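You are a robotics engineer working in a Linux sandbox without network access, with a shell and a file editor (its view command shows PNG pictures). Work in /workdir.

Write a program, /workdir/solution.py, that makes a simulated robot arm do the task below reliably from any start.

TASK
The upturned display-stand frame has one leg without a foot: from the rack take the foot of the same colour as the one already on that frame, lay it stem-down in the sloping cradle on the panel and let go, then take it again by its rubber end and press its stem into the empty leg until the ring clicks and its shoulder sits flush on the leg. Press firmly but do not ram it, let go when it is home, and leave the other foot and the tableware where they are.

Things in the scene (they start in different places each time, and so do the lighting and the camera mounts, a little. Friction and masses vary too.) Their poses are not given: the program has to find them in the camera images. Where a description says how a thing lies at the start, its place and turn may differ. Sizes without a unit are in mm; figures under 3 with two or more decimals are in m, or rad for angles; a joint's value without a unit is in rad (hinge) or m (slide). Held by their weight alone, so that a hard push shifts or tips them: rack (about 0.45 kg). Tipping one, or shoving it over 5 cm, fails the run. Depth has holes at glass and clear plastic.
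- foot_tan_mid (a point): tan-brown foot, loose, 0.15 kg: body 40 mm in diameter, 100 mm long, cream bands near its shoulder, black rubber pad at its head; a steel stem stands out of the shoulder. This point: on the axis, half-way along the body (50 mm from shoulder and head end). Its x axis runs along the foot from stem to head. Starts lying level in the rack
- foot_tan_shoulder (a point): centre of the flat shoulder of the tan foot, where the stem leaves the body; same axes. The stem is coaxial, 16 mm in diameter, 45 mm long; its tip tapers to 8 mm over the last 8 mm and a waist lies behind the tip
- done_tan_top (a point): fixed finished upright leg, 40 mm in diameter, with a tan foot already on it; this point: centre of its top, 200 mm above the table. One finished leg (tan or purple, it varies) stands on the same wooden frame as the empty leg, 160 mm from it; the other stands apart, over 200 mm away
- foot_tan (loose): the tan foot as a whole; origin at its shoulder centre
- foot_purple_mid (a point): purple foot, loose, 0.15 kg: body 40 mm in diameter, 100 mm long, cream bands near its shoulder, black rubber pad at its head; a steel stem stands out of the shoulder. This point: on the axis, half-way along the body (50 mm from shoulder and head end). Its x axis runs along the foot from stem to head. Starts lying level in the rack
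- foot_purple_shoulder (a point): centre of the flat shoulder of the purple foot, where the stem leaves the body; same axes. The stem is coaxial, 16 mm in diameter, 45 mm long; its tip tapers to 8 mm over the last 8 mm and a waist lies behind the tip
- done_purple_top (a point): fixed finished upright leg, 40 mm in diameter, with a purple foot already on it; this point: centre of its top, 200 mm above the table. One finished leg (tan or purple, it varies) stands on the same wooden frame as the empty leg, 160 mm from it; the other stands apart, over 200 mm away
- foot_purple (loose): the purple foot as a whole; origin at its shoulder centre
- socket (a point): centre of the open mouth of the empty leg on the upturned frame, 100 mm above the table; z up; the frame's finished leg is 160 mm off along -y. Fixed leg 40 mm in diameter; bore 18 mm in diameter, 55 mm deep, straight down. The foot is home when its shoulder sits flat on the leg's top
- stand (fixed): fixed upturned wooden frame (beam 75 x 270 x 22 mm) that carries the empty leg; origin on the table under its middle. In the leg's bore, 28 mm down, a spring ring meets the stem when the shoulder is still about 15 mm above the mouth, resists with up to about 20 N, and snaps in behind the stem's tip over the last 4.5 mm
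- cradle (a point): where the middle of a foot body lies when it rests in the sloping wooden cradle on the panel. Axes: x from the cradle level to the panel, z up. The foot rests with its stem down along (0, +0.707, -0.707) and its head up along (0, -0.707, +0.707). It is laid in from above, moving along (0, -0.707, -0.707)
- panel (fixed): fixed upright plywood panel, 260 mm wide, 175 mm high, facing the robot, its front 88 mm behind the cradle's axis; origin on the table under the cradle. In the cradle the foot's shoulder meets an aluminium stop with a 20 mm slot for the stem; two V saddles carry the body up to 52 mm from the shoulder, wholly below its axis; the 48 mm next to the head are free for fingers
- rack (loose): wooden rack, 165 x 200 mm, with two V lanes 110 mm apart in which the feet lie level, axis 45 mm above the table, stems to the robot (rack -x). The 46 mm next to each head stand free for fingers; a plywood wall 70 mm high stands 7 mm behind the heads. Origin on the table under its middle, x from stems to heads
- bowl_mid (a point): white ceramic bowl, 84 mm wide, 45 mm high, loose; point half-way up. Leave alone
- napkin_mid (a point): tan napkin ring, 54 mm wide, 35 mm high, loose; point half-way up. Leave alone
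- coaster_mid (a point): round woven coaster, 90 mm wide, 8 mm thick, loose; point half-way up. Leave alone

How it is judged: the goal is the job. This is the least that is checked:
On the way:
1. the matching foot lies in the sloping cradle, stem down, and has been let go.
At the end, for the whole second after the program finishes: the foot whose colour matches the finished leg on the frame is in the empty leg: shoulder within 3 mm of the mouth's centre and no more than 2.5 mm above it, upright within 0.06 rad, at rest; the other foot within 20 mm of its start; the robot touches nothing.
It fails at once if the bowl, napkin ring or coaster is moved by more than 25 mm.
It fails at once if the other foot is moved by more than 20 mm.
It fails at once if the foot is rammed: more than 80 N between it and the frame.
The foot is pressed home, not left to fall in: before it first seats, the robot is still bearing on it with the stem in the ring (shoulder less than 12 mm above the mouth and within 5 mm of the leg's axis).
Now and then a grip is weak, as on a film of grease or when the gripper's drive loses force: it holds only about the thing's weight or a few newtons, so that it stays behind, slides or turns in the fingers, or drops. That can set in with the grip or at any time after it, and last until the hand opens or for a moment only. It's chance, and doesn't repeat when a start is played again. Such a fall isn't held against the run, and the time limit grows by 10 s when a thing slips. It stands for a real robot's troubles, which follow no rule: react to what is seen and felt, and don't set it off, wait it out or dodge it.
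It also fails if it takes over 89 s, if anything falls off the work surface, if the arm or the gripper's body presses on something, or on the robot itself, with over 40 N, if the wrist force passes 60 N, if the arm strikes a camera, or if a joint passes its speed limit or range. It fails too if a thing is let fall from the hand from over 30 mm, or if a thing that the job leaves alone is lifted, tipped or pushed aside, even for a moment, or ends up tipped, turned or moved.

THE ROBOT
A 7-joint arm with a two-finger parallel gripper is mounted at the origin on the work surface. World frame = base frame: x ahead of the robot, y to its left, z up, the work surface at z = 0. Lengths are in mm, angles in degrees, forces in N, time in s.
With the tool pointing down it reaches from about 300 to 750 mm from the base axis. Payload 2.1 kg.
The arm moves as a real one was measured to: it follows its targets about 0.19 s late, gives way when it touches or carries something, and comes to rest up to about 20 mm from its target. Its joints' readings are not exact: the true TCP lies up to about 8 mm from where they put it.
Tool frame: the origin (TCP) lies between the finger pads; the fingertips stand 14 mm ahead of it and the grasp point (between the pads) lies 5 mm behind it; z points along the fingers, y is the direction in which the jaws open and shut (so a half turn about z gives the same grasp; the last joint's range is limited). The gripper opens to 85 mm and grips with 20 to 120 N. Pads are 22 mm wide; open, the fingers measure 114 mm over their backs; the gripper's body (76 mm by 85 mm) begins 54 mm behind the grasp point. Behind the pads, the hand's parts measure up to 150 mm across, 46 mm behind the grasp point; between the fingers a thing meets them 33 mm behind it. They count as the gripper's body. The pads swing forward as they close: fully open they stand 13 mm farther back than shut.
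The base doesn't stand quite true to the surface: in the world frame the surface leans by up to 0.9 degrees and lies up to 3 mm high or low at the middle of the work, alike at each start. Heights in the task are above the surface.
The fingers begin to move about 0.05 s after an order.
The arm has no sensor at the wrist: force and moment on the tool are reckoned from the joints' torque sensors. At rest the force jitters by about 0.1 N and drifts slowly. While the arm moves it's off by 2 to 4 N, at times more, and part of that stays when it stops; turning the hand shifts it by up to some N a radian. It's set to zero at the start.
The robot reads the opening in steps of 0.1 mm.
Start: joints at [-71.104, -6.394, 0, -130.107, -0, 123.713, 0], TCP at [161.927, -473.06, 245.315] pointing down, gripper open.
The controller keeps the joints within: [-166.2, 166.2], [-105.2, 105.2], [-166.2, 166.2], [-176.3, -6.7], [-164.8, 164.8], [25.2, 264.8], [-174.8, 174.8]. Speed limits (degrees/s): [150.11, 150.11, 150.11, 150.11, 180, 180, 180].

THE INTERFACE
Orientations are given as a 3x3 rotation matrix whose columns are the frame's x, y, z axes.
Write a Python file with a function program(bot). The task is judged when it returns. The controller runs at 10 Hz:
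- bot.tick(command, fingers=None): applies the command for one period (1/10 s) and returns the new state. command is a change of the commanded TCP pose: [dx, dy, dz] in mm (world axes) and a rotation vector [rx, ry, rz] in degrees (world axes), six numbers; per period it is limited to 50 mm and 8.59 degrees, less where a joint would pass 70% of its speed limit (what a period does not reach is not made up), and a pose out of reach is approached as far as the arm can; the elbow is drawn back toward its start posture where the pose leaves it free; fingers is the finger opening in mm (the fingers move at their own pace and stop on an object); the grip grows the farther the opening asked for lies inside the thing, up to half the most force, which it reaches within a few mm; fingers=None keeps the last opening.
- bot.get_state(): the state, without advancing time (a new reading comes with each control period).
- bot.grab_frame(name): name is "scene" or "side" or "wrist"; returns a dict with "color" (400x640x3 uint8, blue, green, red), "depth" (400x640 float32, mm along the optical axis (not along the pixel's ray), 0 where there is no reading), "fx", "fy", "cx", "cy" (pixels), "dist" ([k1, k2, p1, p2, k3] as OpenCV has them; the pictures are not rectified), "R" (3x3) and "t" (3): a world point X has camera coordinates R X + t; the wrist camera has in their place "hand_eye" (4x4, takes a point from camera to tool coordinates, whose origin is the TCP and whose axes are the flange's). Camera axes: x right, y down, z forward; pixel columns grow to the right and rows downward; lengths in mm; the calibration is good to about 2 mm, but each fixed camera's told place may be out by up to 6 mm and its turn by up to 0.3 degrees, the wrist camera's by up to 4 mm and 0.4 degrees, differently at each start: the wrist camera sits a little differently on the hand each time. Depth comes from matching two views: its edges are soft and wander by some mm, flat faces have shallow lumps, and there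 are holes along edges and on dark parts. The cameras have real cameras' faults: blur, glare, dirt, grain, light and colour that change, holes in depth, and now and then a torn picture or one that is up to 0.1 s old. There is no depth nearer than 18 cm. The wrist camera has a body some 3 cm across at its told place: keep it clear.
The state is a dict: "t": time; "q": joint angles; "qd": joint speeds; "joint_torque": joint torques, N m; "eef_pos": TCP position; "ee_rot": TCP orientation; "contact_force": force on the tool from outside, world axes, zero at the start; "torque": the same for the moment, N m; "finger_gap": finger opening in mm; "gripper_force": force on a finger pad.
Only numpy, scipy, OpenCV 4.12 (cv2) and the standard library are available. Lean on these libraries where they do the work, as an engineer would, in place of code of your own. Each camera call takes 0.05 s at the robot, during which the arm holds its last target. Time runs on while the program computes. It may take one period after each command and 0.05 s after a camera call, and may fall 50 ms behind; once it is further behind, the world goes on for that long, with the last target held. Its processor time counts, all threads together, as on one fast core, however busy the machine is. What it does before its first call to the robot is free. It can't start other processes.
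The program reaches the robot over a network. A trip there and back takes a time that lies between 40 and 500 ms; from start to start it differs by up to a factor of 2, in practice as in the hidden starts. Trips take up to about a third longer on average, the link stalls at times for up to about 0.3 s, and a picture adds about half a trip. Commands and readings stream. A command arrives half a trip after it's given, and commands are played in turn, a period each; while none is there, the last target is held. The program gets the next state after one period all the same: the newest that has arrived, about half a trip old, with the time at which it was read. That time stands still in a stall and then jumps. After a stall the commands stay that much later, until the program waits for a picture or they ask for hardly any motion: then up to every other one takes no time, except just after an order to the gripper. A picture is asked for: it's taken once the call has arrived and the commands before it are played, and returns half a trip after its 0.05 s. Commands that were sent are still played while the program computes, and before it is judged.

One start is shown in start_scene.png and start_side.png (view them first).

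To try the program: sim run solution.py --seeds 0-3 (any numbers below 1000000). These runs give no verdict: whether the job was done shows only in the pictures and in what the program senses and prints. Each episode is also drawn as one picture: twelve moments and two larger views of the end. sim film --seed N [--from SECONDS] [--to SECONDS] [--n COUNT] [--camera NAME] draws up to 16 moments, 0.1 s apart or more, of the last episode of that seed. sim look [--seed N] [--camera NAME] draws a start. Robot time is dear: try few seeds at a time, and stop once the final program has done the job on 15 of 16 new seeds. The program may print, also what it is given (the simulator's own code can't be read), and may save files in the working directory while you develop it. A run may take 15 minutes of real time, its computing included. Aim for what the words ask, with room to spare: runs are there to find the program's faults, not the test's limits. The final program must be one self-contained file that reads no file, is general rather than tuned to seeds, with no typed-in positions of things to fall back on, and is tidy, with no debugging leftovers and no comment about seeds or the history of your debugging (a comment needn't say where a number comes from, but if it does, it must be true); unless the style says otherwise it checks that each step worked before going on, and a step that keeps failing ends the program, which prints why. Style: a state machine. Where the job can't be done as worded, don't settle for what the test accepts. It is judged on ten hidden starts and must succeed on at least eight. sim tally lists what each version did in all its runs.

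View /workdir/start_scene.png

View /workdir/start_side.png

```bash
cd /workdir; ls -la; sim --help; sim run --help; sim look --help; sim film --help; nproc; python3 -c "import cv2,scipy,numpy;print(cv2.__version__,scipy.__version__,numpy.__version__)"; python3 -c "import matplotlib"
```

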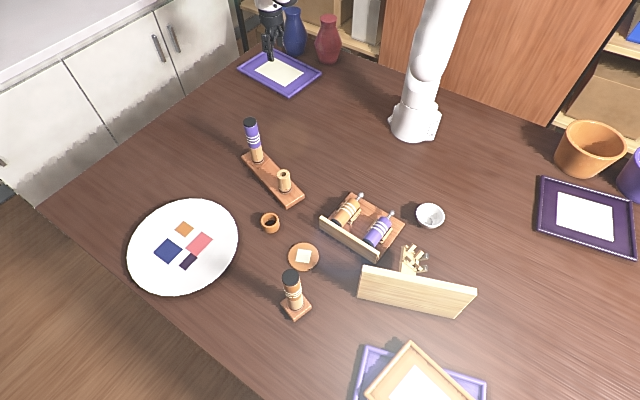

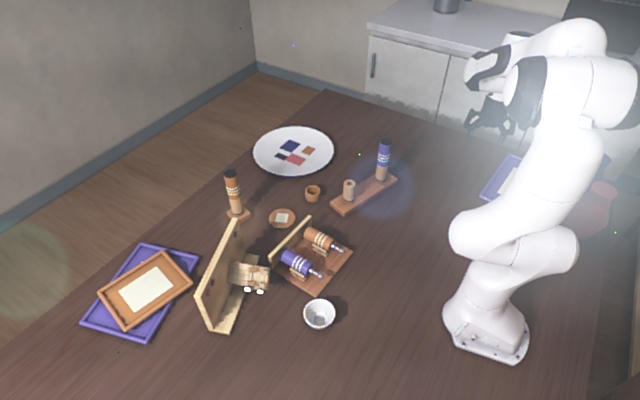

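```text
total 644
drwxr-xr-x  3 agent agent   4096 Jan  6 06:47 .
drwxr-xr-x 23 root  root    4096 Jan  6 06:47 ..
drwxr-xr-x  2 agent agent   4096 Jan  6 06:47 pics
-rw-r--r--  1 agent agent 362048 Jan  1  1970 start_scene.png
-rw-r--r--  1 agent agent 281690 Jan  1  1970 start_side.png
usage: sim [-h] {run,look,film,tally} ...

positional arguments:
  {run,look,film,tally}

options:
  -h, --help            show this help message and exit
usage: sim run [-h] [--seeds SEEDS] [--film] program

positional arguments:
  program

options:
  -h, --help     show this help message and exit
  --seeds SEEDS
  --film
usage: sim look [-h] [--seed SEED] [--camera CAMERA]

options:
  -h, --help       show this help message and exit
  --seed SEED
  --camera CAMERA
usage: sim film [-h] [--seed SEED] [--from START] [--to STOP] [--n N]
                [--camera CAMERA]

options:
  -h, --help       show this help message and exit
  --seed SEED
  --from START
  --to STOP
  --n N
  --camera CAMERA
4
4.12.0 1.16.1 2.3.5
Traceback (most recent call last):
  File "<string>", line 1, in <module>
    import matplotlib
ModuleNotFoundError: No module named 'matplotlib'
```

```bash
cd /workdir; for s in 1 2 3 4 5 6; do sim look --seed $s; done; sim look --seed 1 --camera wrist; ls pics; sim tally
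```

```text
picture: /workdir/pics/look_1.png
picture: /workdir/pics/look_2.png
picture: /workdir/pics/look_3.png
picture: /workdir/pics/look_4.png
picture: /workdir/pics/look_5.png
picture: /workdir/pics/look_6.png
picture: /workdir/pics/look_7.png
look_1.png
look_2.png
look_3.png
look_4.png
look_5.png
look_6.png
look_7.png
no runs yet
```

```bash
cd /workdir; python3 -c "
import cv2,numpy as np
im=[cv2.imread(f'pics/look_{i}.png') for i in range(1,8)]
print([i.shape for i in im])
cv2.imwrite('m.png',np.vstack([np.hstack(im[0:2]),np.hstack(im[2:4]),np.hstack(im[4:6])]))"
```

View /workdir/m.png

View /workdir/pics/look_7.png

```text
[(400, 640, 3), (400, 640, 3), (400, 640, 3), (400, 640, 3), (400, 640, 3), (400, 640, 3), (400, 640, 3)]
```

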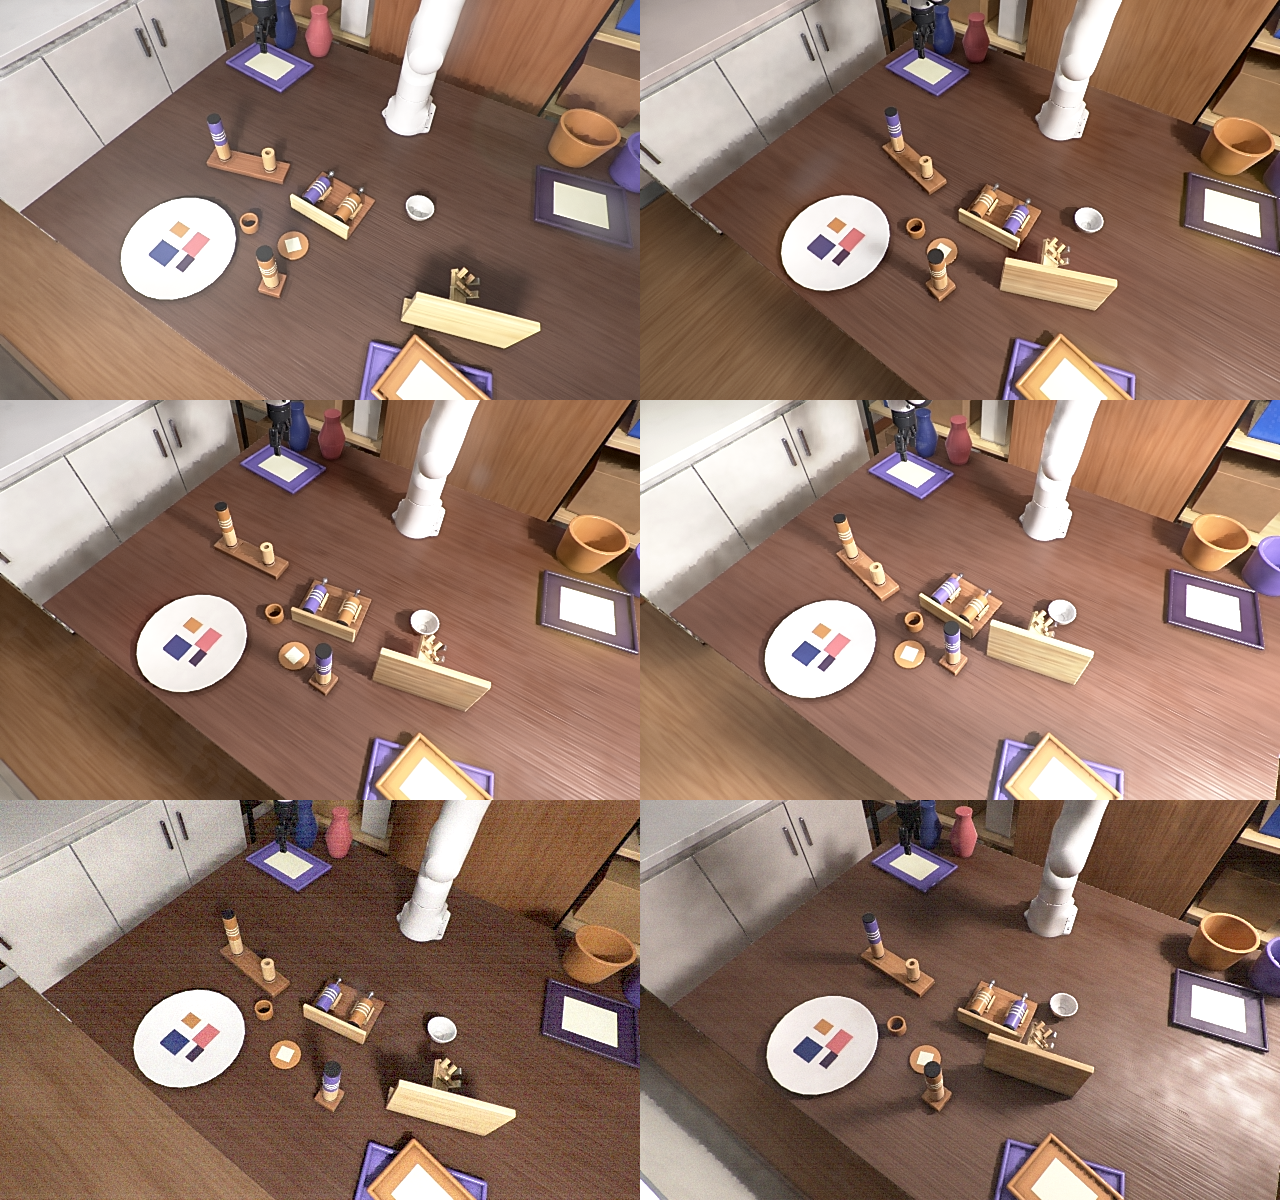

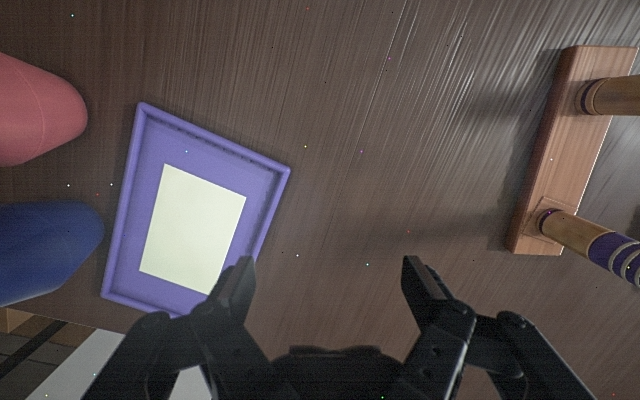

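```bash
cd /workdir; mkdir -p dev data; cat > dev/p0.py <<'E'
import numpy as np, pickle, time, os
def program(bot):
    np.set_printoptions(precision=3,suppress=True)
    s=bot.get_state(); print(s)
    out={'s':s}
    for n in ['scene','side','wrist','scene','side']:
        f=bot.grab_frame(n); out.setdefault(n,[]).append(f)
        print(n,{k:v for k,v in f.items() if k not in('color','depth')}, bot.get_state()['t'])
    k=len(os.listdir('/workdir/data'))
    pickle.dump(out,open(f'/workdir/data/s{k}_{os.getpid()}.pkl','wb'))
E
sim run dev/p0.py --seeds 0-0; ls data
```

```text
seed 0: ran (3.35 s, 0.07 s of it while the program computed)
  peaks (forces smoothed over 0.04 s; joint_speed as a share of its limit): {'wrist_N': 0.05, 'joint_speed': 0.0}
  printed:
    {'t': 0.0, 'q': array([ -71.105,   -6.024,    0.002, -130.058,   -0.   ,  123.712,
              0.002]), 'qd': array([-0.108, -0.055, -0.104, -0.016,  0.049,  0.162,  0.042]), 'joint_torque': array([  0.004, -27.754,  -0.059,  23.368,   0.658,   2.564,   0.012]), 'eef_pos': array([ 161.862, -472.841,  242.466]), 'ee_rot': array([[ 0.324, -0.946, -0.002],
           [-0.946, -0.324,  0.005],
           [-0.006,  0.   , -1.   ]]), 'contact_force': array([0., 0., 0.]), 'torque': array([-0.004, -0.003, -0.007]), 'gripper_force': 0.0, 'finger_gap': 85.44600000000001}
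    scene {'fx': 361.48333333333335, 'fy': 361.06666666666666, 'cx': 319.04166666666663, 'cy': 198.56666666666666, 'dist': array([-0.055,  0.061,  0.   ,  0.001, -0.021]), 'R': array([[-0.571,  0.821,  0.013],
           [ 0.678,  0.481, -0.556],
           [-0.463, -0.309, -0.831]]), 't': array([ 343.501, -267.958, 1356.573])} 0.2667
    side {'fx': 391.42, 'fy': 390.97, 'cx': 319.06, 'cy': 198.53, 'dist': array([-0.055,  0.061,  0.   ,  0.001, -0.021]), 'R': array([[-0.818, -0.575,  0.013],
           [-0.409,  0.566, -0.716],
           [ 0.404, -0.591, -0.698]]), 't': array([ 412.5  ,  354.842, 1030.034])} 0.6917
    wrist {'fx': 255.8888888888889, 'fy': 269.55555555555554, 'cx': 319.5, 'cy': 199.5, 'dist': array([0.011, 0.001, 0.   , 0.   , 0.   ]), 'hand_eye': array([[   0.   ,    0.947,    0.322,  -82.602],
           [  -1.   ,    0.   ,    0.   ,    7.566],
           [   0.   ,   -0.322,    0.947, -128.353],
           [   0.   ,    0.   ,    0.   ,    1.   ]])} 1.0667
    scene {'fx': 361.48333333333335, 'fy': 361.06666666666666, 'cx': 319.04166666666663, 'cy': 198.56666666666666, 'dist': array([-0.055,  0.061,  0.   ,  0.001, -0.021]), 'R': array([[-0.571,  0.821,  0.013],
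           [ 0.678,  0.481, -0.556],
           [-0.463, -0.309, -0.831]]), 't': array([ 343.501, -267.958, 1356.573])} 1.4667
    side {'fx': 391.42, 'fy': 390.97, 'cx': 319.06, 'cy': 198.53, 'dist': array([-0.055,  0.061,  0.   ,  0.001, -0.021]), 'R': array([[-0.818, -0.575,  0.013],
           [-0.409,  0.566, -0.716],
           [ 0.404, -0.591, -0.698]]), 't': array([ 412.5  ,  354.842, 1030.034])} 1.8333
1 run
s0_1317.pkl
```

```bash
cd /workdir; cat > dev/u.py <<'E'
import numpy as np, cv2, pickle, glob
np.set_printoptions(precision=2,suppress=True,linewidth=160)
def rays(f):
    K=np.array([[f['fx'],0,f['cx']],[0,f['fy'],f['cy']],[0,0,1]])
    u,v=np.meshgrid(np.arange(640.),np.arange(400.))
    n=cv2.undistortPoints(np.stack([u,v],-1).reshape(-1,1,2),K,np.array(f['dist'])).reshape(400,640,2)
    return np.dstack([n,np.ones((400,640))])
def cloud(f,s=None):
    P=rays(f)*f['depth'][...,None]
    if 'R' in f: return (P-f['t'])@f['R']
    H=f['hand_eye']; P=P@H[:3,:3].T+H[:3,3]
    return P@s['ee_rot'].T+s['eef_pos']
def top(P,C,ok,res=1.5,x0=150,x1=900,y0=-500,y1=550):
    p=P[ok];c=C[ok];o=np.argsort(p[:,2]);p=p[o];c=c[o]
    H=int((x1-x0)/res);W=int((y1-y0)/res)
    im=np.zeros((H,W,3),np.uint8);h=np.zeros((H,W),np.uint8)
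    i=((x1-p[:,0])/res).astype(int);j=((y1-p[:,1])/res).astype(int)
    k=(i>=0)&(i<H)&(j>=0)&(j<W)
    im[i[k],j[k]]=c[k];h[i[k],j[k]]=np.clip(p[k,2]+20,1,255)
    return im,cv2.applyColorMap(h,cv2.COLORMAP_TURBO)
E
cat > dev/a0.py <<'E'
from u import *
d=pickle.load(open(glob.glob('data/s0_*')[0],'rb'))
r=[]
for n in ['scene','side']:
    f=d[n][0];P=cloud(f)
    a,b=top(P,f['color'],(f['depth']>0)&(P[...,2]<260));r.append(np.hstack([a,b]))
cv2.imwrite('m.png',np.vstack(r))
r=[]
for n in ['scene','side','wrist']:
    f=d[n][0];P=cloud(f,d['s'])
    h=cv2.applyColorMap(np.clip(P[...,2]+20,0,255).astype(np.uint8),cv2.COLORMAP_TURBO);h[f['depth']==0]=0
    r.append(np.hstack([f['color'],h]))
cv2.imwrite('m2.png',np.vstack(r))
E
python3 dev/a0.py
```

View /workdir/m.png

View /workdir/m2.png

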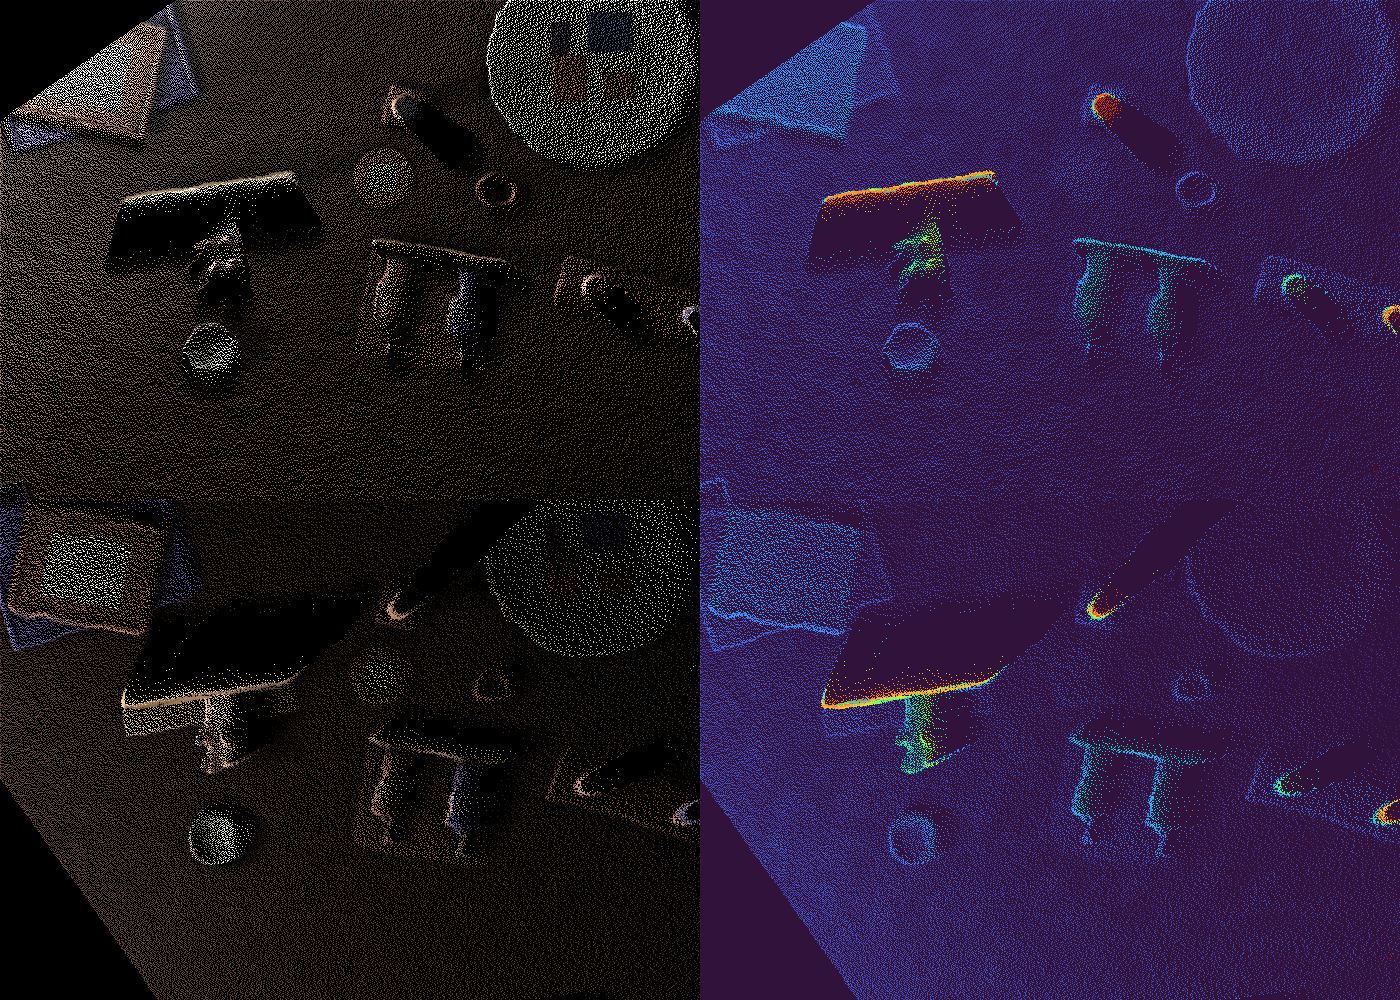

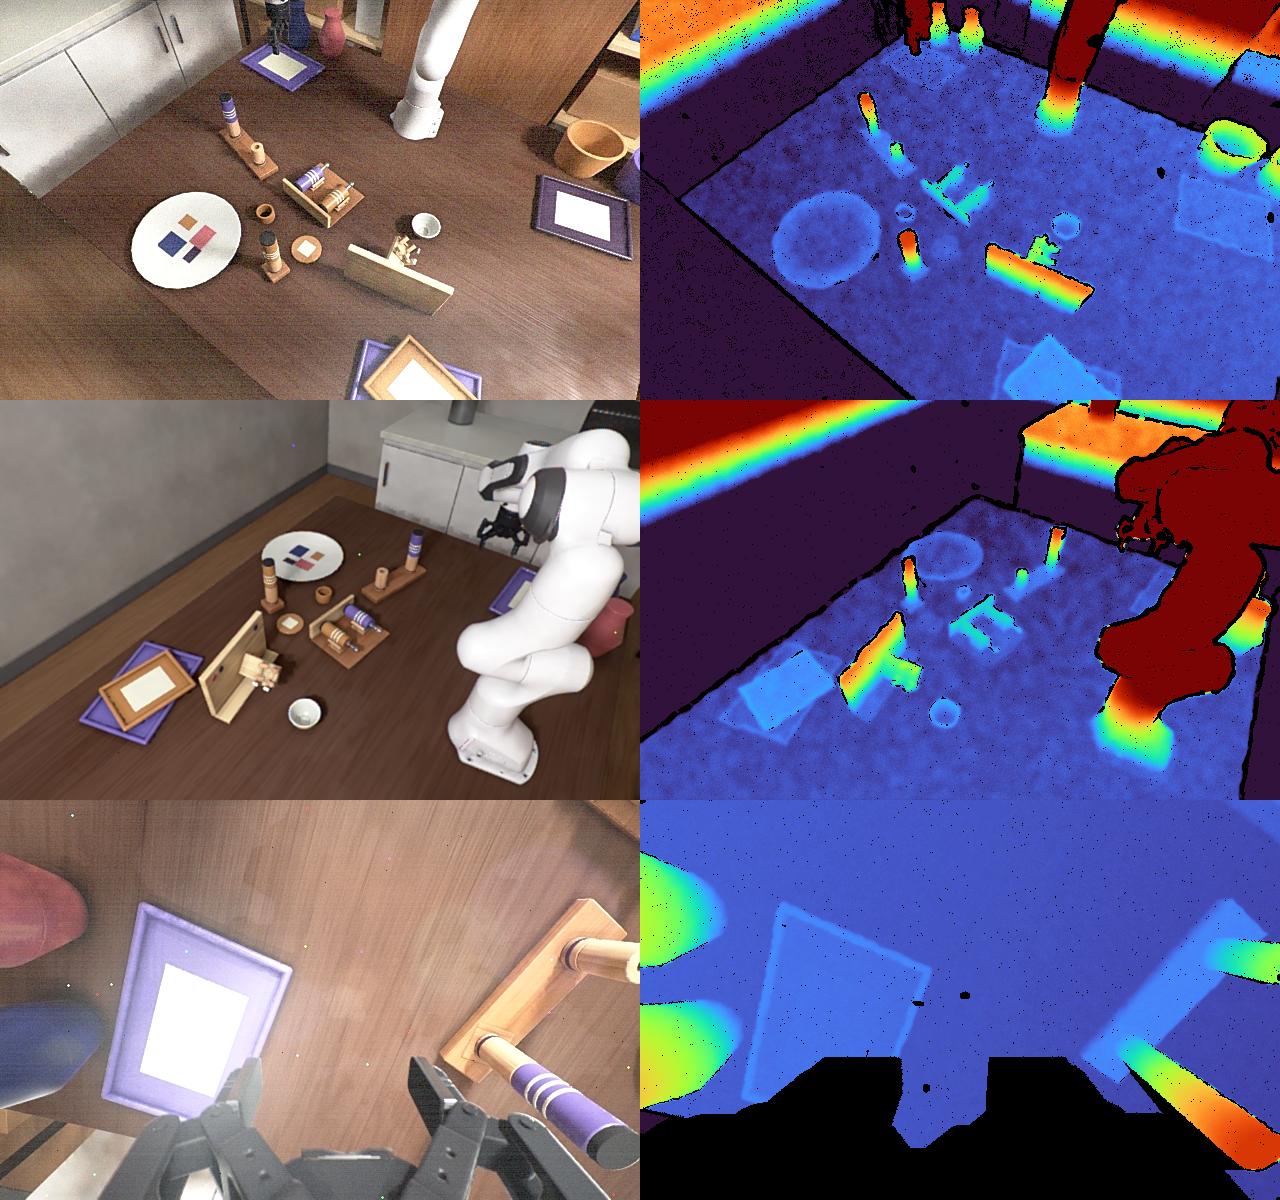

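```bash
cd /workdir; cat > dev/p1.py <<'E'
import numpy as np, pickle, time, os
from scipy.spatial.transform import Rotation as Ro
def down(yaw,tilt=0):
    return (Ro.from_euler('z',yaw,degrees=True)*Ro.from_euler('y',tilt,degrees=True)).as_matrix()@np.diag([1.,-1,-1])
def program(bot):
    np.set_printoptions(precision=2,suppress=True,linewidth=150)
    s=bot.get_state()
    S={'p':np.array([161.927,-473.06,245.315]),'R':down(-71.104)}
    log=[];pics=[]
    def tick(p,R,f=None):
        c=np.r_[p-S['p'],Ro.from_matrix(R@S['R'].T).as_rotvec(degrees=True)]
        s=bot.tick(c,f);S['p']=p;S['R']=R;log.append((p,R,s));return s
    def move(p,R,hold=8,v=250,w=50):
        p=np.array(p,float);p0=S['p'];R0=S['R'];rv=Ro.from_matrix(R@R0.T).as_rotvec()
        n=int(max(np.linalg.norm(p-p0)/v,np.degrees(np.linalg.norm(rv))/w)*15)+3
        for i in range(1,n+1):
            u=i/n;u=u*u*(3-2*u)
            tick(p0+u*(p-p0),Ro.from_rotvec(rv*u).as_matrix()@R0)
        for i in range(hold): s=tick(p,R)
        s=log[-1][2]
        print(round(s['t'],2),'err',s['eef_pos']-p,Ro.from_matrix(s['ee_rot']@R.T).as_rotvec(degrees=True),'F',s['contact_force'],'q',s['q'])
    def pic(n='wrist'):
        f=bot.grab_frame(n);pics.append((n,f,bot.get_state()))
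    move([250,-440,320],down(-60),0)
    move([470,-345,290],down(-70));pic()
    move([470,-345,240],down(-70));pic()
    move([470,-345,240],down(20));pic()
    move([450,-90,250],down(-10));pic()
    move([470,-130,150],down(-10));pic()
    move([520,220,270],down(9));pic()
    move([520,220,230],down(-81));pic()
    move([520,280,220],down(-81,-45));pic()
    move([520,230,240],down(-81,0),0)
    move([510,130,230],down(-81,45));pic()
    move([520,220,260],down(-81,0))
    # small steps
    for d in ([2,0,0],[2,0,0],[2,0,0],[2,0,0],[4,0,0],[-4,0,0],[-4,0,0],[-4,0,0],[-4,0,0],[0,4,0],[0,4,0],[0,4,0],[0,-4,0],[0,-4,0],[0,-4,0],[0,0,-4],[0,0,-4],[0,0,-4],[0,0,4],[0,0,4],[0,0,4]):
        move(S['p']+d,S['R'],5)
    for g in (60,40,20,0):
        for i in range(8): s=tick(S['p'],S['R'],g)
        print(s['finger_gap'],s['gripper_force']);pic()
    pickle.dump((log,pics),open('/workdir/data/p1.pkl','wb'))
E
sim run dev/p1.py --seeds 0-0
cat > dev/a1.py <<'E'
from u import *
log,pics=pickle.load(open('data/p1.pkl','rb'))
r=[]
for n,f,s in pics:
    P=cloud(f,s)
    h=cv2.applyColorMap(np.clip(P[...,2]+20,0,255).astype(np.uint8),cv2.COLORMAP_TURBO);h[f['depth']==0]=0
    r.append(np.hstack([f['color'],h]))
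cv2.imwrite('m.png',np.vstack(r[:3]));cv2.imwrite('m2.png',np.vstack(r[3:6]));cv2.imwrite('m3.png',np.vstack(r[6:9]))
E
python3 dev/a1.py
```

```text
seed 0: ran (56.23 s, 0.05 s of it while the program computed)
  peaks (forces smoothed over 0.04 s; joint_speed as a share of its limit): {'wrist_N': 1.57, 'joint_speed': 0.29}
  printed:
    0.89 err [-33.8  -17.77 -40.63] [-0.34  0.29 -4.68] F [-1.    0.44 -1.77] q [ -67.86   -7.45    3.21 -126.05   -0.    118.78    0.  ]
    3.38 err [-3.34  3.58 -4.87] [0.91 0.11 0.76] F [-0.04  0.3  -0.65] q [ -47.79    5.22   11.72 -109.95   -0.43  114.43   33.31]
    5.23 err [ 0.82  1.08 -5.12] [1.29 0.51 0.73] F [-1.46  0.31 -0.73] q [ -43.32    8.86    7.21 -112.61   -0.43  120.22   33.31]
    9.4 err [ 1.38  1.74 -5.41] [ 1.04  0.71 -0.97] F [-5.79 -3.31 -0.2 ] q [ -41.23    8.86    5.23 -112.61   -0.43  120.25  -54.86]
    12.51 err [ 2.13 -2.82 -3.91] [0.15 1.52 1.08] F [-4.02 -0.63 -0.84] q [ -23.33  -12.17   11.43 -135.63    2.6   122.15   -4.69]
    14.59 err [-3.01  2.93 -6.07] [ 0.69  0.85 -1.01] F [-5.15 -1.62 -0.84] q [ -20.71    0.77    5.32 -138.3     0.57  138.07   -4.8 ]
    18.35 err [-0.01  0.33 -5.83] [ 0.98 -0.43  0.59] F [-4.31 -2.9  -0.95] q [   9.52    2.85   13.35 -116.42    0.1   119.97   13.21]
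    22.52 err [-0.64 -1.44 -1.15] [-0.13  1.21  0.91] F [-0.39  1.32 -0.22] q [  20.25    5.93    2.51 -117.36    0.09  122.12  102.79]
    25.48 err [-0.31 -0.53 -9.3 ] [1.   0.62 0.62] F [ 0.05 -1.02 -2.25] q [ 45.02  28.75  -2.3  -92.02 -34.23  92.41 133.3 ]
    27.61 err [  8.3   21.31 -12.95] [-16.13  -1.79  -0.56] F [-0.61  1.41 -1.82] q [  37.84   13.73   -7.25 -107.07  -14.16  113.15  118.72]
    30.07 err [-1.24 -3.55 -8.92] [-1.69  0.31 -0.46] F [ 0.54 -0.34  2.2 ] q [   7.25    6.61  -10.91 -123.86   46.95  110.24   52.92]
    33.04 err [-1.03  1.07 -6.22] [ 0.89 -0.33  0.75] F [-1.87  0.26  1.22] q [  17.31    3.33    5.58 -117.3     0.44  121.26  102.91]
    33.83 err [-1.43 -0.1  -5.65] [ 0.86 -0.37  0.58] F [-0.69  0.78  1.01] q [  18.13    3.44    4.6  -117.07    0.44  121.17  102.91]
    34.62 err [-1.48 -0.15 -5.66] [ 0.82 -0.39  0.5 ] F [-0.76  0.39  1.31] q [  19.02    3.73    3.63 -116.69    0.44  121.09  102.91]
    35.44 err [-1.29 -0.18 -5.64] [ 0.79 -0.4   0.42] F [-0.8  -0.21  0.59] q [  19.69    4.06    2.88 -116.27    0.44  121.    102.91]
    36.19 err [-1.62 -0.16 -5.68] [ 0.77 -0.41  0.36] F [-0.11 -0.23  1.29] q [  20.13    4.33    2.37 -115.93    0.44  120.92  102.91]
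    37.04 err [-1.96 -0.25 -5.49] [ 0.76 -0.43  0.22] F [ 0.09  0.19 -0.67] q [  20.44    4.86    1.92 -115.21    0.44  120.75  102.91]
    37.87 err [ 2.43  1.25 -6.2 ] [ 0.7  -0.31  0.34] F [-0.2  -1.3   0.66] q [  20.79    5.15    1.7  -114.93    0.44  120.62  102.92]
    38.66 err [ 5.49  2.37 -6.36] [ 0.66 -0.23  0.48] F [ 0.09 -0.67  0.09] q [  21.06    5.15    1.57 -114.93    0.44  120.53  102.91]
    39.46 err [ 8.54  3.48 -6.52] [ 0.61 -0.14  0.62] F [ 0.62  0.05 -0.02] q [  21.3     5.15    1.46 -114.93    0.44  120.44  102.91]
    40.23 err [10.3   4.01 -7.9 ] [0.52 0.04 0.76] F [ 0.47 -0.04 -0.75] q [  21.52    5.05    1.38 -115.22    0.44  120.43  102.92]
    40.99 err [ 8.55  2.45 -7.54] [0.52 0.03 0.86] F [-0.93  0.85  0.01] q [  21.87    4.91    1.33 -115.34    0.44  120.43  103.11]
    41.85 err [ 6.91  2.22 -7.56] [0.52 0.03 0.86] F [-0.63  0.77 -0.88] q [  22.29    4.92    1.32 -115.34    0.44  120.43  103.52]
    42.63 err [ 5.47  1.44 -7.57] [0.52 0.04 0.86] F [ 0.19  0.01 -0.11] q [  22.64    4.92    1.32 -115.34    0.44  120.43  103.87]
    43.45 err [ 6.49  3.16 -7.59] [0.5  0.03 0.57] F [ 0.04  1.3  -0.91] q [  22.7     4.92    1.02 -115.34    0.44  120.43  103.92]
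    44.25 err [ 7.75  4.33 -7.55] [0.47 0.01 0.26] F [-0.    0.36 -1.21] q [  22.7     4.91    0.71 -115.34    0.44  120.43  103.92]
    45.07 err [ 8.94  5.52 -7.56] [ 0.45  0.   -0.04] F [ 0.4  -0.07 -1.89] q [  22.7     4.91    0.41 -115.34    0.44  120.43  103.92]
    45.79 err [ 7.13  4.59 -5.97] [ 0.33  0.28 -0.05] F [-0.18  0.1  -0.82] q [  22.7     4.91    0.39 -115.64    0.44  120.43  103.92]
    46.65 err [ 4.53  3.49 -5.28] [ 0.17  0.66 -0.05] F [ 0.03 -0.01 -0.62] q [  22.7     4.91    0.39 -116.05    0.44  120.43  103.92]
    47.44 err [ 2.34  2.55 -4.03] [ 0.03  0.97 -0.06] F [-0.18  0.43 -0.02] q [  22.7     4.91    0.39 -116.4     0.44  120.43  103.92]
    48.26 err [ 2.23  2.52 -8.16] [ 0.03  0.99 -0.05] F [-0.13  0.01  0.04] q [  22.7     4.91    0.39 -116.41    0.44  120.43  103.92]
    49.07 err [ 2.71  2.7  -8.81] [ 0.16  0.68 -0.06] F [0.28 0.73 0.21] q [  22.7     4.57    0.39 -116.42    0.44  120.43  103.92]
    49.84 err [ 3.13  2.89 -9.77] [ 0.28  0.39 -0.06] F [-0.06  0.27 -0.07] q [  22.7     4.27    0.39 -116.41    0.44  120.43  103.92]
    59.994 0.0
    39.996 0.0
    19.998 0.0
    0.0 0.0
seed 0 drawn, picture: /workdir/pics/film_2_0.png
1 run
```

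View /workdir/m.png

View /workdir/m2.png

View /workdir/m3.png

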